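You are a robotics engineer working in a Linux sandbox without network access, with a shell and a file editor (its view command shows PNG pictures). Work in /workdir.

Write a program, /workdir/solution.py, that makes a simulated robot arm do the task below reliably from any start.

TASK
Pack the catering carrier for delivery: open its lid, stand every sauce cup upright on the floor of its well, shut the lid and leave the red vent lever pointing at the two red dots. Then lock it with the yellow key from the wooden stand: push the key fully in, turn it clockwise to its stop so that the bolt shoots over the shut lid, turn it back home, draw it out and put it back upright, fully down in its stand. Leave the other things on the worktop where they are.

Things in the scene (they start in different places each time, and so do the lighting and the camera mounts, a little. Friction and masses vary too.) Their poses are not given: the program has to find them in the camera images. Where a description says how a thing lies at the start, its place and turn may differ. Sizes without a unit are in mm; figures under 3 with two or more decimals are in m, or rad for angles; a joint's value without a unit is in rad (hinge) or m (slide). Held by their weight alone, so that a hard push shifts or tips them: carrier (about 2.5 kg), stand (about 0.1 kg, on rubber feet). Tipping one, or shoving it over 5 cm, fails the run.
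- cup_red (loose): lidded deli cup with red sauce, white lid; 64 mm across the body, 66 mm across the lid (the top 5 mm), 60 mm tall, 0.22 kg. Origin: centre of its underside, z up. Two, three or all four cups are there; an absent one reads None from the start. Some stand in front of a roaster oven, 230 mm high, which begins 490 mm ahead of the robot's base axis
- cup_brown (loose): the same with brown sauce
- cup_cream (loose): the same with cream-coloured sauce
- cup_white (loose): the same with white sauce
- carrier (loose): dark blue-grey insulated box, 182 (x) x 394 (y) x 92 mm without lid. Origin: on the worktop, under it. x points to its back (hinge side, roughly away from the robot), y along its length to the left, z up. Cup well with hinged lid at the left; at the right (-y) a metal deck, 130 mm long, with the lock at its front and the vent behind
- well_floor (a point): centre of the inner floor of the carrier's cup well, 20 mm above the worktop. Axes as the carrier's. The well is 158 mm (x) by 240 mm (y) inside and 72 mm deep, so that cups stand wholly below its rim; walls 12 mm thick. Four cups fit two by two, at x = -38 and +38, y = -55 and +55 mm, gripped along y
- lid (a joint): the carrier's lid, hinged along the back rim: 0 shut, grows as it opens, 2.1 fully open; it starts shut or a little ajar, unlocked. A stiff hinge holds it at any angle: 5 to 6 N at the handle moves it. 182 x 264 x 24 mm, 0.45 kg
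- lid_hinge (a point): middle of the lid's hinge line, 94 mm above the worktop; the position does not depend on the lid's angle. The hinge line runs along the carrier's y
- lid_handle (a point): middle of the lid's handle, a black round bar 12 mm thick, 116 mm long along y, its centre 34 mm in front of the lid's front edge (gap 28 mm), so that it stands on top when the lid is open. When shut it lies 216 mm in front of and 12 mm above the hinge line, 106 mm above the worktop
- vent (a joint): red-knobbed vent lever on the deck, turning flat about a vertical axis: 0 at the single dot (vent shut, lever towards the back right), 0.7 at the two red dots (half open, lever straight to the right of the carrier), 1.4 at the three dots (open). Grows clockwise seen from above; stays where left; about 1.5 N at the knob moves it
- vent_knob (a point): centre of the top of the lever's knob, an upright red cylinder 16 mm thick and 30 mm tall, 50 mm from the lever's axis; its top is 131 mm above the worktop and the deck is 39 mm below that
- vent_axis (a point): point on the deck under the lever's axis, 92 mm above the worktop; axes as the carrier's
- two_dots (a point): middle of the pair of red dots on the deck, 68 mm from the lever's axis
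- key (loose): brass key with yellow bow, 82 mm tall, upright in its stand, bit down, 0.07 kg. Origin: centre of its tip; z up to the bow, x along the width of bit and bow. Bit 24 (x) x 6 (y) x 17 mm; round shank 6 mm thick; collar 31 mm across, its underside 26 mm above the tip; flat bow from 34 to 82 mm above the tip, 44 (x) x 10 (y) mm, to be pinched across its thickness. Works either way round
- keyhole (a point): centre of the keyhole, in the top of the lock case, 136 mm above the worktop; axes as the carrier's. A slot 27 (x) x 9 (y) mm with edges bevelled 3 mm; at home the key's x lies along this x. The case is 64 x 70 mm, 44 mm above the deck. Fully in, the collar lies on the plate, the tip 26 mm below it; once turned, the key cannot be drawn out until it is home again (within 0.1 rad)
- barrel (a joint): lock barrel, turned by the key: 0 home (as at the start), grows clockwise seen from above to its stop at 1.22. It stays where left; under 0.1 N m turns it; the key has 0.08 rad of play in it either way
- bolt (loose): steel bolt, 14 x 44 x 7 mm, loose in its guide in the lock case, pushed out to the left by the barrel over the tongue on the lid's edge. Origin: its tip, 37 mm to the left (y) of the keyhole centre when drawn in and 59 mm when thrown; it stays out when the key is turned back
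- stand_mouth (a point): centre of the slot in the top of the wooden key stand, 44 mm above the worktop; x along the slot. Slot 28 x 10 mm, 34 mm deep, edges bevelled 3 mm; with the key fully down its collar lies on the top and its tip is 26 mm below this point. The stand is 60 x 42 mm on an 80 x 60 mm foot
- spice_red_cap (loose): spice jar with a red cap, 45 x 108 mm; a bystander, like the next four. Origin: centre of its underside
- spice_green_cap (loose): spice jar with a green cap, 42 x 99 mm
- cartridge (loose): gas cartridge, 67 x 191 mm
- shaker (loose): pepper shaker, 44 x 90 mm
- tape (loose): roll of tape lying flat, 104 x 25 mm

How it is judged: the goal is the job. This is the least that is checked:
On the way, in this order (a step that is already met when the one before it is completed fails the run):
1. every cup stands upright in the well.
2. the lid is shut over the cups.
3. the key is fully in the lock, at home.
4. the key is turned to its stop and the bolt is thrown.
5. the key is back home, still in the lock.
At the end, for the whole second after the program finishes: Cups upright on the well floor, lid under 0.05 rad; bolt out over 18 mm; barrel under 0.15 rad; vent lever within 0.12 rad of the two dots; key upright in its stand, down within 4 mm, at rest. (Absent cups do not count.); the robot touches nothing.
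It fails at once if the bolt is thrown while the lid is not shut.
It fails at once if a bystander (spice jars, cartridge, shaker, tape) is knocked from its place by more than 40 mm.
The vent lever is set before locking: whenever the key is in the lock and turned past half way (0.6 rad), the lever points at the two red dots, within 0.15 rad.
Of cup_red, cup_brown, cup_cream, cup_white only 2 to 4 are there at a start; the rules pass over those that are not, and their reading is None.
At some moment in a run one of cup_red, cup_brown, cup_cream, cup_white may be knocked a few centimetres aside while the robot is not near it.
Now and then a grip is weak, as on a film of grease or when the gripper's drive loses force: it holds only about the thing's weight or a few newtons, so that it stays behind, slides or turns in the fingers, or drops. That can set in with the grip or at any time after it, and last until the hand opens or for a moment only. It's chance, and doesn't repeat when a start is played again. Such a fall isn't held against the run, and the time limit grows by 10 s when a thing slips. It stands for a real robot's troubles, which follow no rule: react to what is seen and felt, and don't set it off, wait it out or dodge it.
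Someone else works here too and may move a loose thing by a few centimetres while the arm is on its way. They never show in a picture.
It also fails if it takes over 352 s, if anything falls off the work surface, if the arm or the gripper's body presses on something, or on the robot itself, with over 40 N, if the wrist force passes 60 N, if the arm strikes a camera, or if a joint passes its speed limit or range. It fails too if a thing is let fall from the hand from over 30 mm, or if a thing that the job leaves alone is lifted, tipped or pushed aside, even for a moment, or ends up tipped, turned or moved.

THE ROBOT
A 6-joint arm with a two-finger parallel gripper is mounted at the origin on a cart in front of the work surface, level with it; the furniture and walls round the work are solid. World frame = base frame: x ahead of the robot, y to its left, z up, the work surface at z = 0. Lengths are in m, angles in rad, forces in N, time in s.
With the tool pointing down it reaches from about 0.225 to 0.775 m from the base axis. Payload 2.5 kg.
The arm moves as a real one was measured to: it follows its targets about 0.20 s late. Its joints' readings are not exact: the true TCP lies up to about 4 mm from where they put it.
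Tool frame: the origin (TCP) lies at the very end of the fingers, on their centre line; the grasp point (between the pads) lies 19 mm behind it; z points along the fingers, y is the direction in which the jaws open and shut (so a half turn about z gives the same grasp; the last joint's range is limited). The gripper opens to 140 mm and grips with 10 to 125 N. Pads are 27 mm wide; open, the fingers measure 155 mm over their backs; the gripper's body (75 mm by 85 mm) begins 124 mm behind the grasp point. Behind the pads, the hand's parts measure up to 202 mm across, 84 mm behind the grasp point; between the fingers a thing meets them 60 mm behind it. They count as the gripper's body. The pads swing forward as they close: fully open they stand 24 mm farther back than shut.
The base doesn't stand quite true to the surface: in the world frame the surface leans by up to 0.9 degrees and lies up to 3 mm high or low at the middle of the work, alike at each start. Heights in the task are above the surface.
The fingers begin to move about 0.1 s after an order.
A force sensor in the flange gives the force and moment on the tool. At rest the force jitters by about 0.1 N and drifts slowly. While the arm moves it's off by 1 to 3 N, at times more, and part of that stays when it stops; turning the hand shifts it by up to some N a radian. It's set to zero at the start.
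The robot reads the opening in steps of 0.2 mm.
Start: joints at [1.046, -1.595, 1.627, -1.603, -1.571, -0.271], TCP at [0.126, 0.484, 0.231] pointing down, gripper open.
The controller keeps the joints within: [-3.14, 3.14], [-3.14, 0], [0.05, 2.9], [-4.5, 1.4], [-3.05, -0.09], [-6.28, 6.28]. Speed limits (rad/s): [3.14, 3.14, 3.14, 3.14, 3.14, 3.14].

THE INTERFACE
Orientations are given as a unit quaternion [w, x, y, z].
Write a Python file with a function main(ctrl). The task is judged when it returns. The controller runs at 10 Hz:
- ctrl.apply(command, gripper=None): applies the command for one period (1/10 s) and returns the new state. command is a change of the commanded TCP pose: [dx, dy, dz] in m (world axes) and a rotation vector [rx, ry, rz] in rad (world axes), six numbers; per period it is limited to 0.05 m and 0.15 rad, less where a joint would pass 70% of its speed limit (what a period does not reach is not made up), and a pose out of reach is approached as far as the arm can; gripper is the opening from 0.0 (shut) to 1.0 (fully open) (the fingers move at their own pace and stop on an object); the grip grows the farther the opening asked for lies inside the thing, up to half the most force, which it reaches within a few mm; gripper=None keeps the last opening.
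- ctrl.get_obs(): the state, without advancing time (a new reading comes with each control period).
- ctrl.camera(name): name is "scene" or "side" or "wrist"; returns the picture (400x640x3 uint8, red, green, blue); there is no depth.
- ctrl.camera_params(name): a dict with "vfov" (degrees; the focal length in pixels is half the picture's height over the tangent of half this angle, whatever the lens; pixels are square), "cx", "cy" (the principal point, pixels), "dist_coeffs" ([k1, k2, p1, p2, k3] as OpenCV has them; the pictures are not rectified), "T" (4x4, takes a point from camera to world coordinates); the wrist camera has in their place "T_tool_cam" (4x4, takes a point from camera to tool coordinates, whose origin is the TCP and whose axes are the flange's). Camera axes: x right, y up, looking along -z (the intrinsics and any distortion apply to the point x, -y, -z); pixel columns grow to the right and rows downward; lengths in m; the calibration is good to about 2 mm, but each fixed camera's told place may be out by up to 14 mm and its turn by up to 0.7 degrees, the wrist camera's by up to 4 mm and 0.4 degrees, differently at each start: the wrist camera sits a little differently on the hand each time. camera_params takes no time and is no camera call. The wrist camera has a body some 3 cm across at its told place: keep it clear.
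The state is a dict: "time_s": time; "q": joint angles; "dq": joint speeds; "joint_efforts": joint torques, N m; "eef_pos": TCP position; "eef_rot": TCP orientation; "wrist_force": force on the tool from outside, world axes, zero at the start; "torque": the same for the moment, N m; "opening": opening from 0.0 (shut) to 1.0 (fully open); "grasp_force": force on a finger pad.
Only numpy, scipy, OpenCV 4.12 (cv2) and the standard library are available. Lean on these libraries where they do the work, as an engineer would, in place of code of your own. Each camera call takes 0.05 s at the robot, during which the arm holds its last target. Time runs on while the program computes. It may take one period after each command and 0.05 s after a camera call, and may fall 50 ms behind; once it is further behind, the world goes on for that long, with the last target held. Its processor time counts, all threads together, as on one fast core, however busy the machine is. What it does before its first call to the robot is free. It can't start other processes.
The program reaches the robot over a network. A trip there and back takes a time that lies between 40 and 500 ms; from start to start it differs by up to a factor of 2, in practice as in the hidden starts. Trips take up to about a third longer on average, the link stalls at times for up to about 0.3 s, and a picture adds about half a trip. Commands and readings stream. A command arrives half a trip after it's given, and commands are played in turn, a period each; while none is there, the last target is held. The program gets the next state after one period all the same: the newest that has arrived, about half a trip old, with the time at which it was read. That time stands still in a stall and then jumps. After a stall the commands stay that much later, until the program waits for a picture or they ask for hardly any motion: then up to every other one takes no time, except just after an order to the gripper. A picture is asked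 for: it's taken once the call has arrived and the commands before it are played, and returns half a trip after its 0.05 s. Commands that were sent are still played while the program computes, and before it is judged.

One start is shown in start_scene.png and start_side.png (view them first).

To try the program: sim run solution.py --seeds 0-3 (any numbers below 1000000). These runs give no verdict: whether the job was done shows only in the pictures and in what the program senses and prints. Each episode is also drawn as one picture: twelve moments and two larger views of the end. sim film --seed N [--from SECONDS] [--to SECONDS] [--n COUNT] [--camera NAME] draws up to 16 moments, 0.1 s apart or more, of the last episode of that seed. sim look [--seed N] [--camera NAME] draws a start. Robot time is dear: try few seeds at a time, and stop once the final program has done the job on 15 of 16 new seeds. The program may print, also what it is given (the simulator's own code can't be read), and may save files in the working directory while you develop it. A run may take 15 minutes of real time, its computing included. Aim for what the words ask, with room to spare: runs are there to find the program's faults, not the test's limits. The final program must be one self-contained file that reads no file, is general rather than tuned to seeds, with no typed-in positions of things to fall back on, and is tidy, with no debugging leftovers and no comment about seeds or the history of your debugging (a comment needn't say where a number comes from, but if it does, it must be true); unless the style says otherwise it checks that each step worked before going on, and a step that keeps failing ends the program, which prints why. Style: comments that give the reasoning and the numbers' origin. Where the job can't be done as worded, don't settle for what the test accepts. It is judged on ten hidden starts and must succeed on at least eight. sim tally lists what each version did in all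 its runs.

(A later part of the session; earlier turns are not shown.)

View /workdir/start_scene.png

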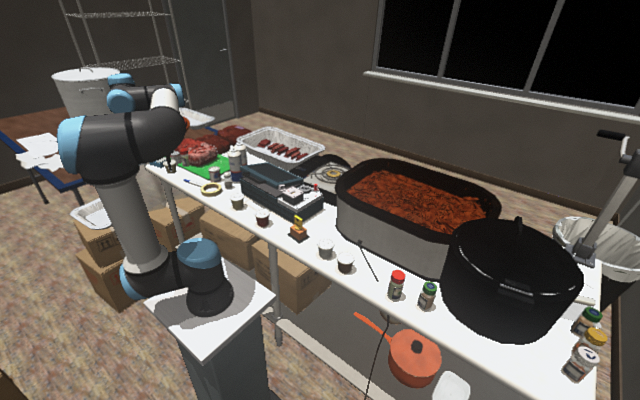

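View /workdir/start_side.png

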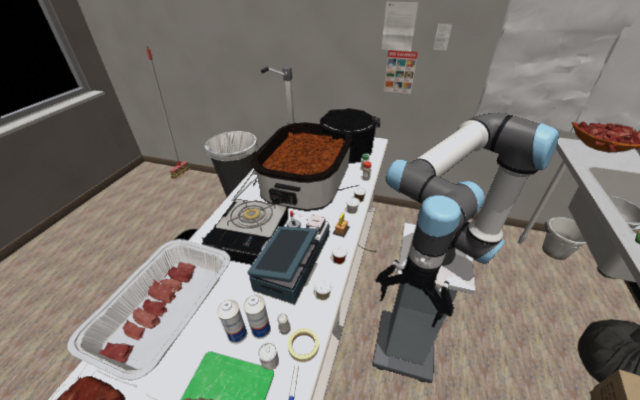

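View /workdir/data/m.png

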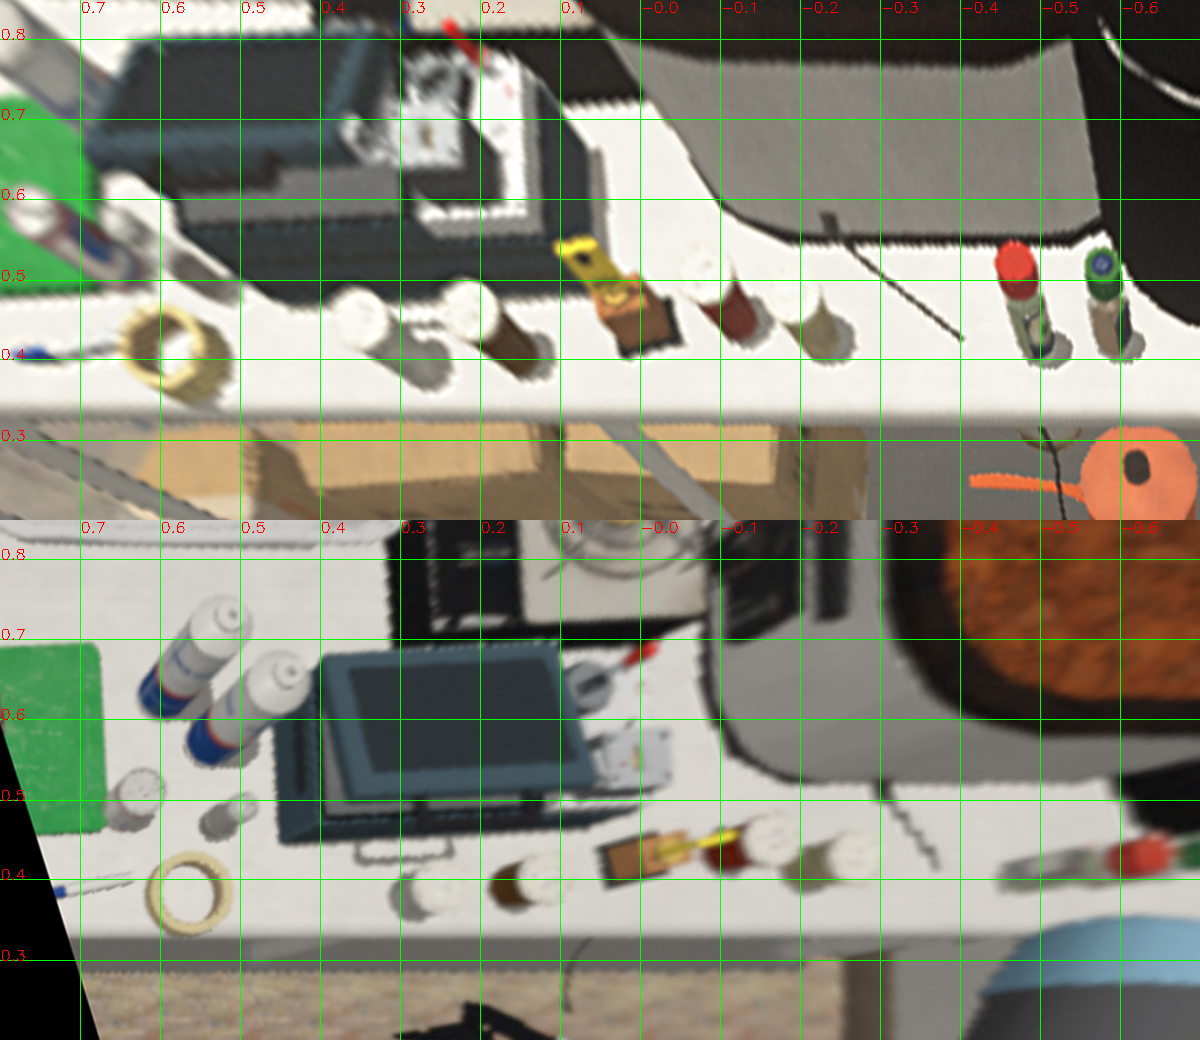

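```bash
cd /workdir; cat > dev/p1.py <<'E'
import numpy as np, cv2, time, pickle, os
from scipy.spatial.transform import Rotation as Rot
def down(yaw): return Rot.from_euler('z',yaw)*Rot.from_euler('x',np.pi)
def main(ctrl):
    np.set_printoptions(precision=4,suppress=True,linewidth=150)
    o=ctrl.get_obs(); S={'p':o['eef_pos'].copy(),'R':Rot.from_quat(np.roll(o['eef_rot'],-1))}
    log=[];shots=[]
    def ap(c,g=None):
        o=ctrl.apply(c,g);log.append((S['p'].copy(),o));return o
    def move(p,R,g=None):
        p=np.array(p);d=p-S['p'];r=(R*S['R'].inv()).as_rotvec()
        n=int(max(np.linalg.norm(d)/.02,np.linalg.norm(r)/.08,5))+1
        u=np.linspace(0,1,n+1);s=np.diff(u*u*(3-2*u))
        for k in s:
            S['p']=S['p']+d*k; ap(np.r_[d*k,r*k],g)
        S['R']=R
        for i in range(8): o=ap(np.zeros(6))
        im=ctrl.camera('wrist');o2=ctrl.get_obs()
        print(o['time_s'],o2['time_s'],(o['eef_pos']-p)*1e3,(o2['eef_pos']-p)*1e3,o2['q'],o2['wrist_force'],o2['opening'])
        shots.append((im,o2))
    fixed={n:ctrl.camera(n) for n in ('scene','side')}
    move([.45,.3,.28],down(np.pi))
    move([.45,.05,.28],down(np.pi))
    move([.42,-.2,.28],down(np.pi))
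    move([.40,-.15,.12],down(np.pi),.7)
    move([.42,0,.13],down(np.pi),.4)
    move([.42,0,.2],down(np.pi/2),0)
    move([.56,.14,.19],down(np.pi),1)
    move([.54,.14,.19],down(np.pi/2),1)
    move([.45,.30,.22],down(np.pi/2),1)
    pickle.dump(dict(log=log,shots=shots,fixed=fixed,par={n:ctrl.camera_params(n) for n in ('scene','side','wrist')}),open('/workdir/data/p1_%d.pkl'%(ctrl.camera_params('wrist')['cx']*1000),'wb'))
E
sim run dev/p1.py --seeds 0-2; ls data
```

```text
seed 0: ran (25.1 s)
  peaks (forces smoothed over 0.04 s; joint_speed as a share of its limit): {'wrist_N': 1.51, 'joint_speed': 0.52}
  printed:
    3.525 3.8 [-0.0496  0.0274  0.0107] [0.0148 0.021  0.039 ] [ 0.3376 -1.4913  1.3961 -1.4757 -1.5708 -2.8039] [-11.0236  -9.3399  -0.0926] 1.0006857142857142
    5.9 6.1583 [-0.0062  0.0559  0.0218] [0.0074 0.0228 0.0046] [-0.1897 -1.7064  1.6047 -1.4691 -1.5708 -3.3313] [-10.642   -9.1599  -0.0582] 1.0006857142857142
    8.2583 8.5333 [0.015  0.0649 0.0115] [0.0048 0.0158 0.0415] [-0.7366 -1.6761  1.5783 -1.4731 -1.5708 -3.8781] [-10.6897  -9.023    0.2388] 1.0006857142857142
    10.2417 10.5 [0.0014 0.0301 0.0482] [0.0025 0.0079 0.0262] [-0.6778 -1.7314  2.0389 -1.8782 -1.5708 -3.8193] [-10.6961  -9.4536   0.6222] 0.6993428571428572
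    12.1083 12.3833 [-0.0079 -0.0213  0.0252] [0.0108 0.0214 0.025 ] [-0.3247 -1.7581  2.0337 -1.8464 -1.5708 -3.4662] [-10.5254  -9.4046  -0.1003] 0.39942142857142854
    15.1833 15.425 [-0.0103  0.0141  0.019 ] [-0.0085  0.0577 -0.0037] [-0.3247 -1.7901  1.8769 -1.6575 -1.5707 -1.8955] [-2.2522  0.1082 -0.1439] 0.0
    18.2333 18.5333 [-0.0302  0.0332  0.0056] [-0.0301 -0.001   0.0091] [ 0.0107 -1.3996  1.5221 -1.6932 -1.5708 -3.1308] [-10.7484  -9.4842   0.178 ] 0.9992642857142858
    21.3167 21.6167 [0.0314 0.0181 0.0379] [ 0.0155 -0.0016  0.0207] [ 0.0111 -1.4462  1.5762 -1.7008 -1.5708 -1.5596] [-2.2753  0.3686  0.0049] 0.9992642857142858
    23.425 23.7333 [ 0.0743 -0.1316 -0.0086] [-0.0007  0.0156  0.0164] [ 0.3376 -1.4939  1.5523 -1.6292 -1.5708 -1.2331] [-2.4696  0.0539 -0.1347] 0.9992642857142858
seed 1: ran (25.67 s)
  peaks (forces smoothed over 0.04 s; joint_speed as a share of its limit): {'wrist_N': 1.08, 'joint_speed': 0.52}
  printed:
    3.6417 3.975 [-0.01   -0.0097  0.0201] [ 0.0089 -0.0321  0.0122] [ 0.3376 -1.4914  1.3963 -1.4758 -1.5708 -2.804 ] [ 0.0076 10.0839 -0.1257] 1.0006857142857142
    6.05 6.4 [0.0143 0.0636 0.0086] [ 0.004  -0.021   0.0196] [-0.1899 -1.7065  1.6049 -1.4692 -1.5708 -3.3314] [0.0224 9.8152 0.0698] 1.0006857142857142
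    8.475 8.8167 [0.0245 0.0402 0.0188] [-0.0091 -0.0215  0.0123] [-0.7367 -1.6761  1.5784 -1.4731 -1.5708 -3.8782] [0.0352 9.7611 0.228 ] 1.0006857142857142
    10.5333 10.8667 [ 0.0142 -0.0249  0.0555] [ 0.0034 -0.0374  0.0065] [-0.6779 -1.7314  2.0389 -1.8784 -1.5708 -3.8195] [0.3085 9.653  0.0274] 0.6993428571428572
    12.4583 12.7833 [-0.0389 -0.0721 -0.0382] [-0.0027 -0.0231  0.0112] [-0.3248 -1.7582  2.0338 -1.8465 -1.5708 -3.4664] [0.1049 9.603  0.1505] 0.39942142857142854
    15.5333 15.9167 [-0.0042  0.0033 -0.026 ] [ 0.0125  0.0064 -0.0037] [-0.3247 -1.7901  1.8768 -1.6575 -1.5708 -1.8955] [ 1.3167  1.3097 -0.3716] 0.0
    18.7083 19.0417 [-0.023  -0.0387  0.0275] [ 0.0083 -0.0451 -0.0005] [ 0.0106 -1.3996  1.5222 -1.6934 -1.5708 -3.1309] [ 0.098   9.2991 -0.145 ] 0.9992642857142858
    21.8583 22.1667 [-0.0023 -0.0437 -0.0187] [-0.0079 -0.0012  0.0056] [ 0.0111 -1.4462  1.5762 -1.7008 -1.5708 -1.5597] [1.5993 1.2242 0.2026] 0.9992642857142858
    23.975 24.2833 [ 0.0214 -0.0431 -0.022 ] [0.0191 0.0094 0.0055] [ 0.3376 -1.4939  1.5523 -1.6292 -1.5708 -1.2332] [ 1.3593  0.9669 -0.0327] 0.9992642857142858
seed 2: ran (25.64 s)
  peaks (forces smoothed over 0.04 s; joint_speed as a share of its limit): {'wrist_N': 1.22, 'joint_speed': 0.52}
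  printed:
    3.6333 3.95 [0.0358 0.0261 0.0142] [ 0.0225 -0.0094  0.0196] [ 0.3376 -1.4912  1.3961 -1.4756 -1.5708 -2.8039] [-1.4073  3.0259  0.3048] 1.0006857142857142
    6.05 6.3583 [0.0018 0.0313 0.0024] [ 0.0408 -0.0047  0.0371] [-0.1898 -1.7064  1.6047 -1.4691 -1.5708 -3.3313] [-1.5248  3.0737 -0.0079] 1.0006857142857142
    8.4583 8.7667 [0.0511 0.082  0.0313] [ 0.0069  0.0133 -0.0031] [-0.7365 -1.676   1.5783 -1.4731 -1.5709 -3.8781] [-1.5673  3.1386 -0.2024] 1.0006857142857142
    10.475 10.8417 [ 0.0317 -0.019   0.0911] [0.0189 0.0164 0.038 ] [-0.6777 -1.7314  2.0388 -1.8782 -1.5709 -3.8193] [-1.4249  2.7481  0.0025] 0.6993428571428572
    12.4417 12.7333 [ 0.0592 -0.0597  0.0362] [ 0.0226 -0.003   0.0331] [-0.3246 -1.758   2.0336 -1.8464 -1.5709 -3.4663] [-1.5206  2.6436 -0.293 ] 0.39942142857142854
    15.5333 15.8667 [-0.0009  0.0183 -0.0098] [0.029  0.0024 0.0204] [-0.3247 -1.7901  1.8767 -1.6574 -1.5707 -1.8955] [-0.0069  0.8877 -0.1142] 0.0
    18.6667 18.9667 [0.0151 0.001  0.0216] [ 0.0447 -0.0121  0.0448] [ 0.0107 -1.3995  1.5219 -1.6932 -1.5708 -3.1308] [-1.6157  3.1918 -0.0373] 0.9992642857142858
    21.7833 22.1583 [ 0.0181  0.0114 -0.0144] [0.0214 0.0067 0.0032] [ 0.0111 -1.4461  1.5761 -1.7008 -1.5707 -1.5597] [ 0.2831  0.1187 -0.1667] 0.9992642857142858
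    23.925 24.2417 [ 0.0666 -0.0433 -0.0102] [0.014  0.0118 0.0219] [ 0.3376 -1.4939  1.5522 -1.6292 -1.5708 -1.2332] [0.2692 0.2963 0.1723] 0.9992642857142858
seed 0 drawn, picture: /workdir/pics/film_4_0.png
seed 1 drawn, picture: /workdir/pics/film_4_1.png
seed 2 drawn, picture: /workdir/pics/film_4_2.png
3 run
a.png
b.png
m.png
p0_scene.png
p0_side.png
p0_wrist.png
p1_323914.pkl
```

```bash
cd /workdir; python3 -c "
import cv2,numpy as np,pickle
d=pickle.load(open('data/p1_323914.pkl','rb'))
print(d['par'])
ims=[s[0][...,::-1] for s in d['shots']]
cv2.imwrite('data/m.png',np.vstack([np.hstack(ims[i:i+3]) for i in (0,3,6)]))
for p,o in d['log'][:50]: print(o['time_s'],np.round(p*1e3,1),np.round(o['eef_pos']*1e3,1),np.round(o['wrist_force'],1))
"
```

View /workdir/data/m.png

```text
{'scene': {'vfov': 64.20247051515757, 'cx': 316.2048330974326, 'cy': 199.2669761962722, 'dist_coeffs': array([0.01680014, 0.        , 0.        , 0.        , 0.        ]), 'T': array([[ 0.60908753,  0.44220295, -0.65838357, -0.38402481],
       [-0.7930363 ,  0.35034094, -0.49835194, -0.70611383],
       [ 0.01028602,  0.82566203,  0.56407129,  0.87674822],
       [ 0.        ,  0.        ,  0.        ,  1.        ]])}, 'side': {'vfov': 67.36898135718721, 'cx': 321.21030236200545, 'cy': 203.32162143911947, 'dist_coeffs': array([-0.02786913,  0.        ,  0.        ,  0.        ,  0.        ]), 'T': array([[-0.95291924,  0.16688922, -0.25316576,  0.193647  ],
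       [-0.3015116 , -0.61011878,  0.73269764,  1.00247207],
       [-0.03218185,  0.77453409,  0.63171297,  0.99215251],
       [ 0.        ,  0.        ,  0.        ,  1.        ]])}, 'wrist': {'vfov': 54.69701577762169, 'cx': 323.914719076181, 'cy': 198.50692480544697, 'dist_coeffs': array([-0.0780307,  0.       ,  0.       ,  0.       ,  0.       ]), 'T_tool_cam': array([[-9.53980830e-04,  9.73875055e-01,  2.27082511e-01,
         7.64480508e-02],
       [ 9.99999544e-01,  9.19879130e-04,  2.55999710e-04,
        -1.49831003e-02],
       [ 4.04232691e-05,  2.27082652e-01, -9.73875489e-01,
        -2.23669611e-01],
       [ 0.00000000e+00,  0.00000000e+00,  0.00000000e+00,
         1.00000000e+00]])}}
0.6417 [127.3 483.  231.4] [125.5 484.  231.2] [ 0.1 -0.   0. ]
0.7417 [132.4 480.1 232.2] [125.6 484.  231.2] [0.1 0.3 0.1]
0.8333 [140.6 475.4 233.5] [125.8 483.9 231.2] [-0.2 -0.3  0. ]
0.9417 [151.5 469.2 235.1] [127.4 482.9 231.5] [-0.6  0.1  0. ]
1.0333 [164.9 461.7 237.1] [130.9 481.  232. ] [-0.2  0.2  0.2]
1.1417 [180.2 453.  239.4] [138.  477.  233.1] [-0.7 -0.   0.5]
1.2417 [197.4 443.2 242. ] [147.4 471.7 234.5] [-0.2  0.8  0. ]
1.3417 [216.  432.7 244.8] [159.4 465.1 236.3] [-0.2  0.1 -0.9]
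1.4333 [235.7 421.5 247.8] [172.3 457.8 238.2] [ 0.2  0.3 -1. ]
1.525 [256.2 409.9 250.8] [186.9 449.7 240.4] [ 0.3  1.1 -0.9]
1.6333 [277.2 398.  254. ] [205.9 439.1 243.3] [ 0.1  0.7 -0.4]
1.7333 [298.3 386.  257.2] [224.8 428.5 246.1] [-0.2  1.1 -0.5]
1.8417 [319.3 374.1 260.3] [246.3 416.4 249.3] [ 0.7  1.7 -0.5]
1.9417 [339.8 362.5 263.4] [266.8 404.8 252.4] [-1.2  1.8 -0.2]
2.0333 [359.5 351.3 266.4] [286.  394.  255.3] [-0.2  2.3 -0.2]
2.1083 [378.1 340.8 269.2] [301.7 385.1 257.6] [ 0.2  1.5 -1. ]
2.2333 [395.3 331.  271.8] [327.4 370.5 261.6] [-0.6  3.1 -0.5]
2.3417 [410.7 322.3 274.1] [349.1 358.2 264.8] [-0.5  2.6 -0.1]
2.4333 [424.  314.8 276.1] [366.5 348.2 267.4] [-1.2  2.7 -0.1]
2.5417 [434.9 308.6 277.7] [385.7 337.2 270.4] [-0.7  2.6  0.3]
2.6417 [443.1 303.9 279. ] [401.8 328.  272.8] [-1.   2.5 -0.4]
2.7333 [448.2 301.  279.7] [414.9 320.4 274.7] [-0.3  3.3 -1.1]
2.8417 [450. 300. 280.] [427.9 312.9 276.7] [-1.1  2.8 -0.8]
2.925 [450. 300. 280.] [435.9 308.2 277.9] [-1.4  3.5 -0.3]
3.0417 [450. 300. 280.] [443.9 303.6 279.1] [-1.   2.7  0.3]
3.1333 [450. 300. 280.] [447.3 301.6 279.6] [-1.3  3.   0.1]
3.2333 [450. 300. 280.] [449.  300.6 279.8] [-1.5  2.5  0.1]
3.3417 [450. 300. 280.] [449.7 300.2 279.9] [-1.2  2.8  0.3]
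3.4417 [450. 300. 280.] [449.9 300.1 280. ] [-1.3  3.   0.2]
3.5417 [450. 300. 280.] [450. 300. 280.] [-1.3  2.9  0.1]
3.6333 [450. 300. 280.] [450. 300. 280.] [-1.4  3.2  0.1]
4.05 [450.  295.8 280. ] [450. 300. 280.] [-1.4  2.9  0.3]
4.15 [450.  284.1 280. ] [450. 300. 280.] [-1.4  3.1  0.2]
4.25 [450.  266.2 280. ] [450.  299.5 280. ] [-1.4  3.4 -0. ]
4.35 [450.  243.6 280. ] [450.  296.2 279.9] [-1.5  3.9 -0.2]
4.45 [450.  217.5 280. ] [450.1 287.8 280. ] [-1.4  4.6  0. ]
4.5417 [450.  189.4 280. ] [450.3 275.  280. ] [-1.8  3.7  0.1]
4.65 [450.  160.6 280. ] [450.5 254.3 280.1] [-1.3  3.2  0.4]
4.725 [450.  132.5 280. ] [450.7 237.1 280.2] [-1.   3.6  0.3]
4.85 [450.  106.4 280. ] [451.  204.8 280.3] [-1.2  4.  -0.6]
4.95 [450.   83.8 280. ] [451.1 177.2 280.2] [-1.5  3.4 -0.6]
5.0417 [450.   65.9 280. ] [451.2 151.7 280.2] [-2.6  3.  -0.3]
5.15 [450.   54.2 280. ] [451.1 123.  280.1] [-1.9  2.4 -0.4]
5.2333 [450.  50. 280.] [451.  102.8 280.1] [-1.3  3.  -0.5]
5.35 [450.  50. 280.] [450.8  79.2 280.1] [-1.7  2.9 -0.2]
5.45 [450.  50. 280.] [450.5  64.6 280.1] [-1.4  2.1 -0.3]
5.5167 [450.  50. 280.] [450.3  58.3 280. ] [-2.1  2.5  0.2]
5.6333 [450.  50. 280.] [450.1  52.7 280. ] [-1.6  2.9  0.1]
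5.75 [450.  50. 280.] [450.1  50.9 280. ] [-1.4  2.7  0.1]
5.8417 [450.  50. 280.] [450.   50.3 280. ] [-1.4  3.2  0.3]
```

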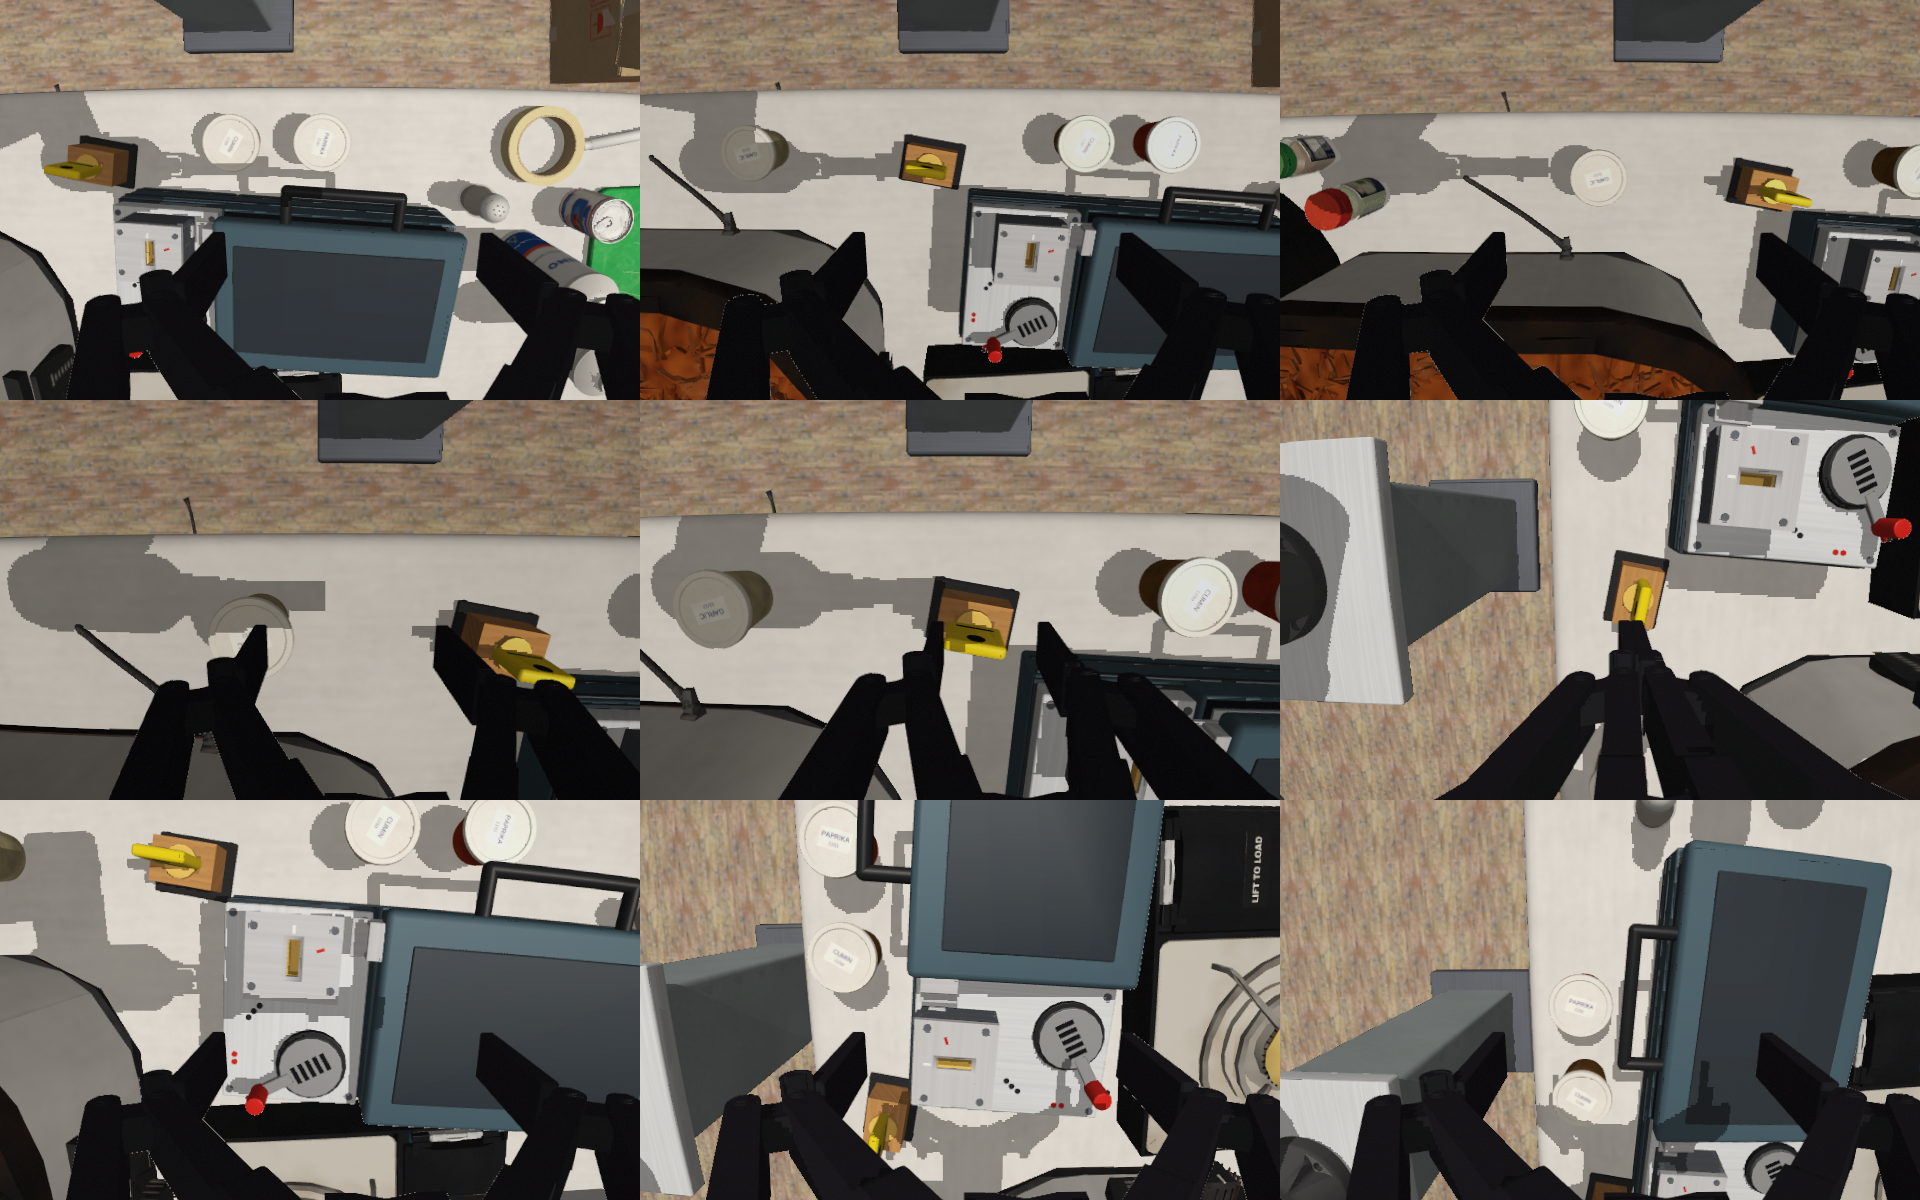

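```bash
cd /workdir; python3 -c "
import cv2,numpy as np,pickle
d=pickle.load(open('data/p1_323914.pkl','rb'))
ims=[s[0][...,::-1] for s in d['shots']]
def c(i,x,y,w=200): return cv2.resize(ims[i][y:y+w,x:x+w],(600,600),interpolation=cv2.INTER_CUBIC)
cv2.imwrite('data/m.png',np.vstack([np.hstack([c(6,190,90,240),c(7,260,140,240),c(5,400,0,240)]),np.hstack([c(2,260,120,120),c(4,270,160,120),c(5,300,130,120)])]))
"
```

View /workdir/data/m.png

View /workdir/pics/film_4_0.png

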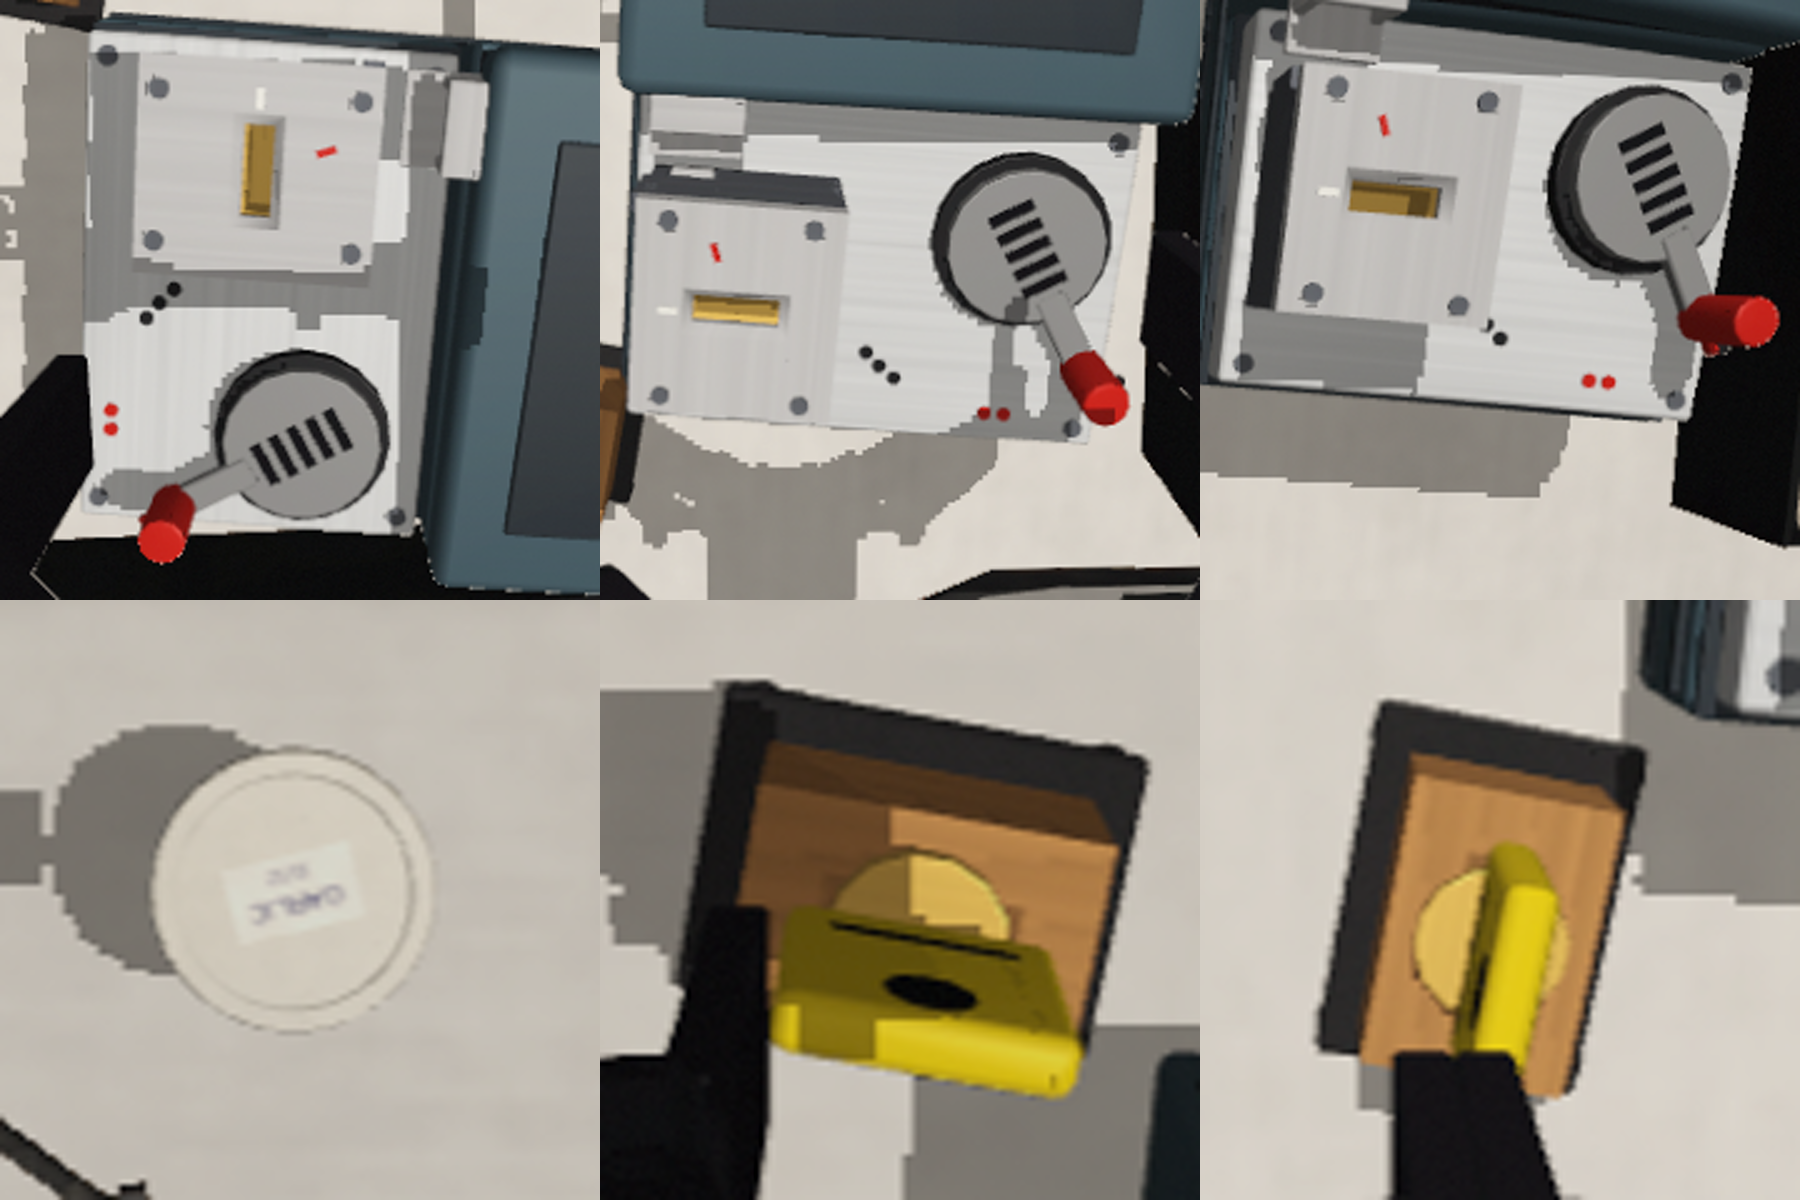

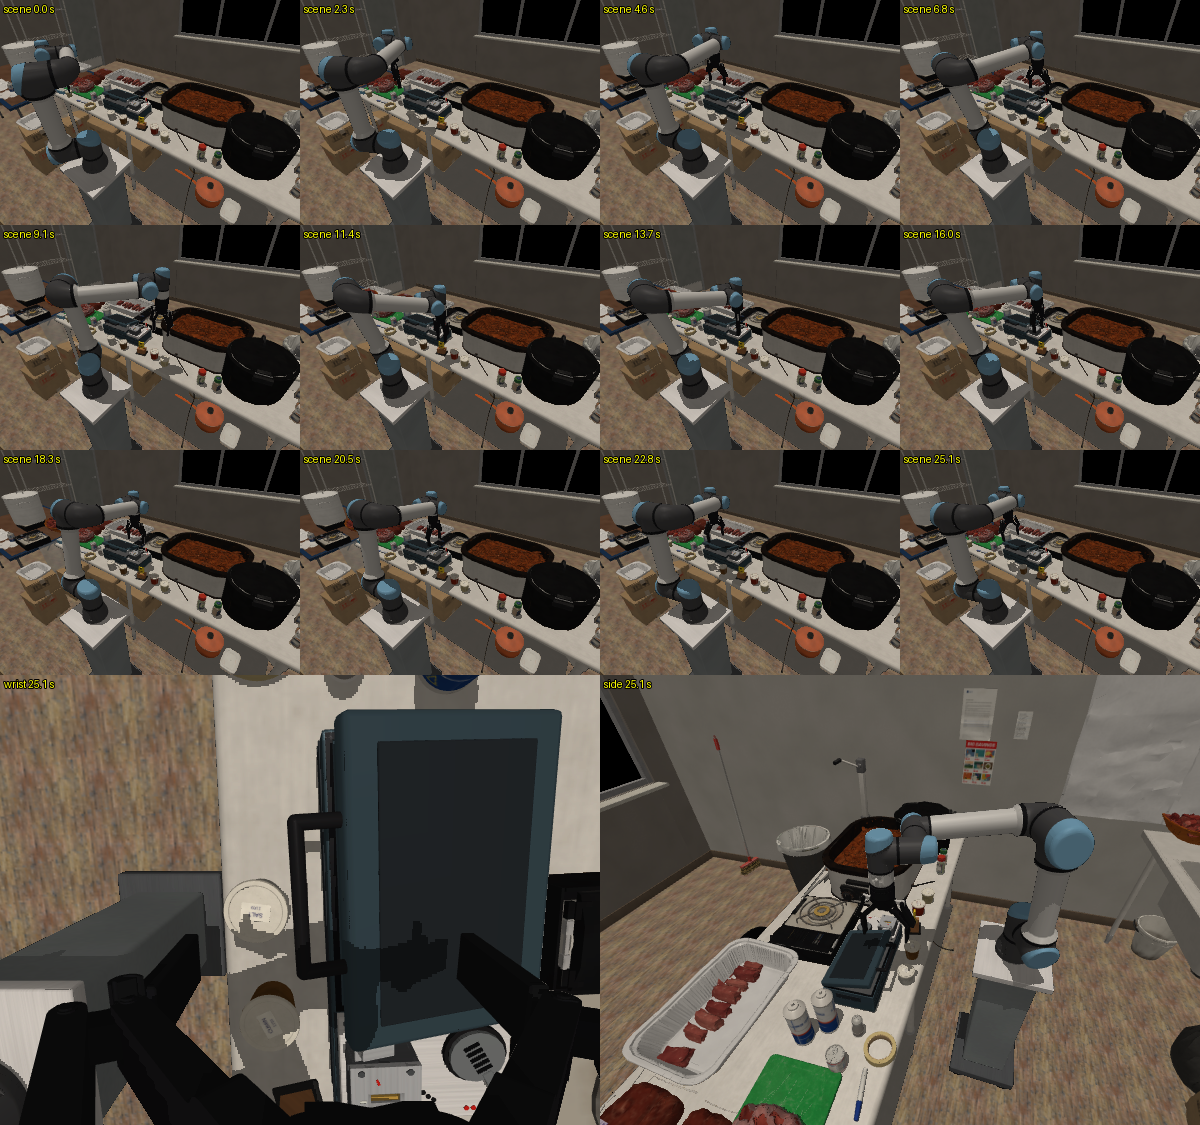

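```bash
cd /workdir; for s in $(seq 10 29); do sim look --seed $s --camera side; done | awk '{print $2}' > data/l.txt; python3 -c "
import cv2,numpy as np
ims=[cv2.resize(cv2.imread(l.strip())[150:370,200:410],None,fx=1.9,fy=1.9,interpolation=cv2.INTER_CUBIC) for l in open('data/l.txt')]
cv2.imwrite('data/m.png',np.vstack([np.hstack(ims[i:i+5]) for i in range(0,20,5)]))
"
```

View /workdir/data/m.png

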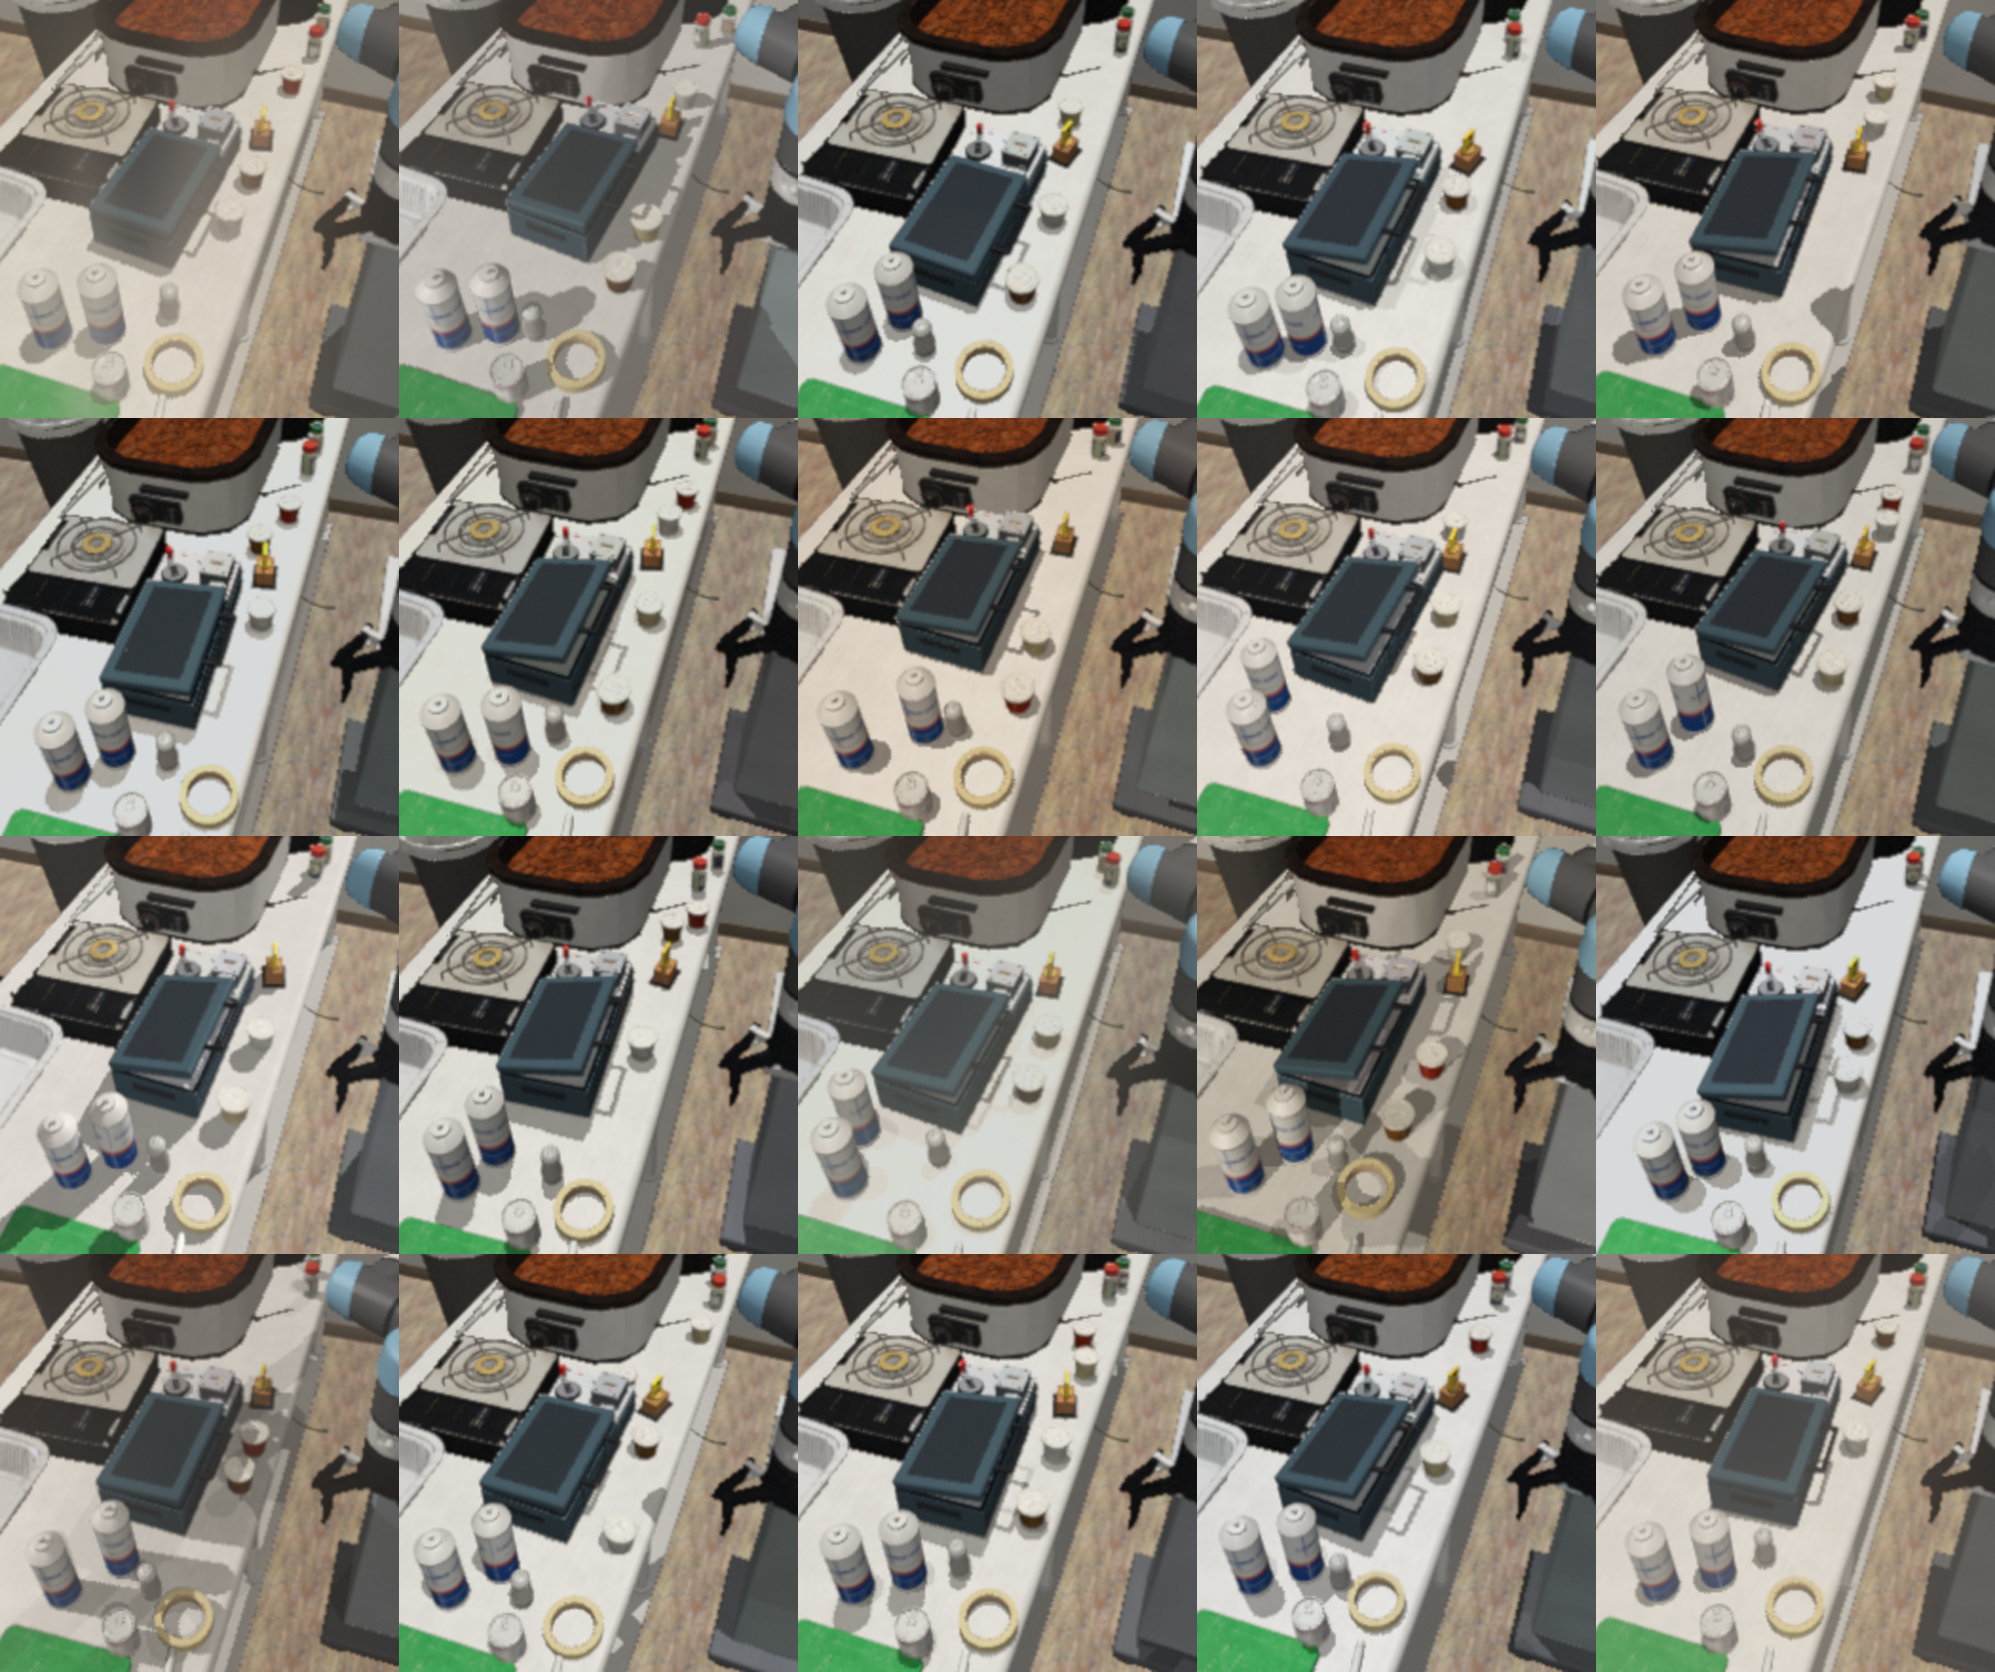

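```bash
cd /workdir; cat > dev/t1.py <<'E'
import numpy as np, cv2, pickle
from scipy.spatial.transform import Rotation as Rot
from scipy.optimize import least_squares
np.set_printoptions(precision=2,suppress=True,linewidth=150)
d=pickle.load(open('data/p1_323914.pkl','rb'));P=d['par']['wrist']
f=200/np.tan(np.radians(P['vfov']/2));k=P['dist_coeffs'][0]
def TT(o):
    T=np.eye(4);T[:3,:3]=Rot.from_quat(np.roll(o['eef_rot'],-1)).as_matrix();T[:3,3]=o['eef_pos'];return T
def M(v):
    T=np.eye(4);T[:3,:3]=Rot.from_rotvec(v[3:]).as_matrix();T[:3,3]=v[:3];return T
def proj(T,X):
    p=(X-T[:3,3])@T[:3,:3];x=p[...,0]/-p[...,2];y=p[...,1]/p[...,2];s=1+k*(x*x+y*y)
    return np.stack([P['cx']+f*x*s,P['cy']+f*y*s],-1)
names='pFR pFL pBR pBL dFR dBR dBL r1 r2 b1 b2 b3 tick knob disc'.split()
cl={6:((190,90),[(159,88),(362,101),(153,240),(351,254),(107,55),(98,496),(397,517),(111,410),(111,429),(174,289),(159,302),(146,318),(326,152),(162,541),(301,444)]),
7:((260-240,140),[(660,395),(668,220),(799,405),(814,230),None,(1072,428),(1119,143),(984,413),(1003,414),(866,352),(879,366),(894,378),(715,252),(1106,403),(1026,245)]),
5:((400-480,0),[(1312,292),(1337,87),(1458,305),(1488,102),(1243,363),(1675,400),(1732,83),(1589,381),(1608,382),None,None,(1500,338),(1384,125),(1755,322),(1655,177)])}
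obs=[]
for i,(o,L) in cl.items():
    g=np.log(d['shots'][i][0][...,1].astype('f')+20);r=cv2.GaussianBlur(g,(0,0),3.2)-cv2.GaussianBlur(g,(0,0),2)
    for j,c in enumerate(L):
        if c: obs.append((i,j,np.array(o)+(np.array(c)+.5)/2.5-.5))
def res(v):
    X=v[6:].reshape(-1,3);C=P['T_tool_cam']@M(v[:6])
    r=[proj(TT(d['shots'][i][1])@C,X[j])-u for i,j,u in obs]
    return np.r_[np.ravel(r)/.3,v[:3]/.003,v[3:6]/.004,(X[:4,2]-X[4:12,2].mean()-.044)/.001]
s=least_squares(res,np.r_[np.zeros(6),np.tile([.55,.1,.1],15)])
print(s.x[:6]*1e3,np.std(s.fun)*.3);X=s.x[6:].reshape(-1,3)
c=X[:4].mean(0);a=np.arctan2(*(X[5]-X[4])[1::-1]);R=Rot.from_euler('z',a).as_matrix()
print(c,a)
for n,x in zip(names,X):print(n,((x-c)@R+[0,0,c[2]])*1e3)
C=P['T_tool_cam']@M(s.x[:6]);out=[]
for i,z in ((6,.092),(7,.092),(0,.06)):
    A,B=np.meshgrid(np.arange(.16,-.19,-.0005),np.arange(.35,-.1,-.0005),indexing='ij')
    W=np.stack([A,B,0*A+z-.136],-1)@R.T+c
    u=proj(TT(d['shots'][i][1])@C,W).astype('f')
    out.append(cv2.remap(d['shots'][i][0][...,::-1],u,None,cv2.INTER_CUBIC))
cv2.imwrite('data/m.png',np.hstack(out[:2]))
E
python3 dev/t1.py
```

View /workdir/data/m.png

```text
[ 0.35  2.32  0.54 -0.37  3.85  5.39] 0.17170040100236877
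[0.52 0.1  0.14] -0.06693205325465336
pFR [-21.98 -28.87 136.72]
pFL [-22.12  28.85 136.58]
pBR [ 22.05 -28.99 137.19]
pBL [ 22.05  29.01 137.18]
dFR [-29.15 -54.55  91.16]
dBR [126.94 -54.55  94.55]
dBL [126.84  53.76  94.65]
r1 [ 93.48 -50.51  94.06]
r2 [100.46 -50.3   94.4 ]
b1 [ 47.89 -29.5   93.3 ]
b2 [ 52.99 -34.58  93.34]
b3 [ 58.83 -38.76  93.64]
tick [ -7.18  19.73 136.46]
knob [122.22 -24.97 131.65]
disc [ 96.43  18.21 105.82]
```

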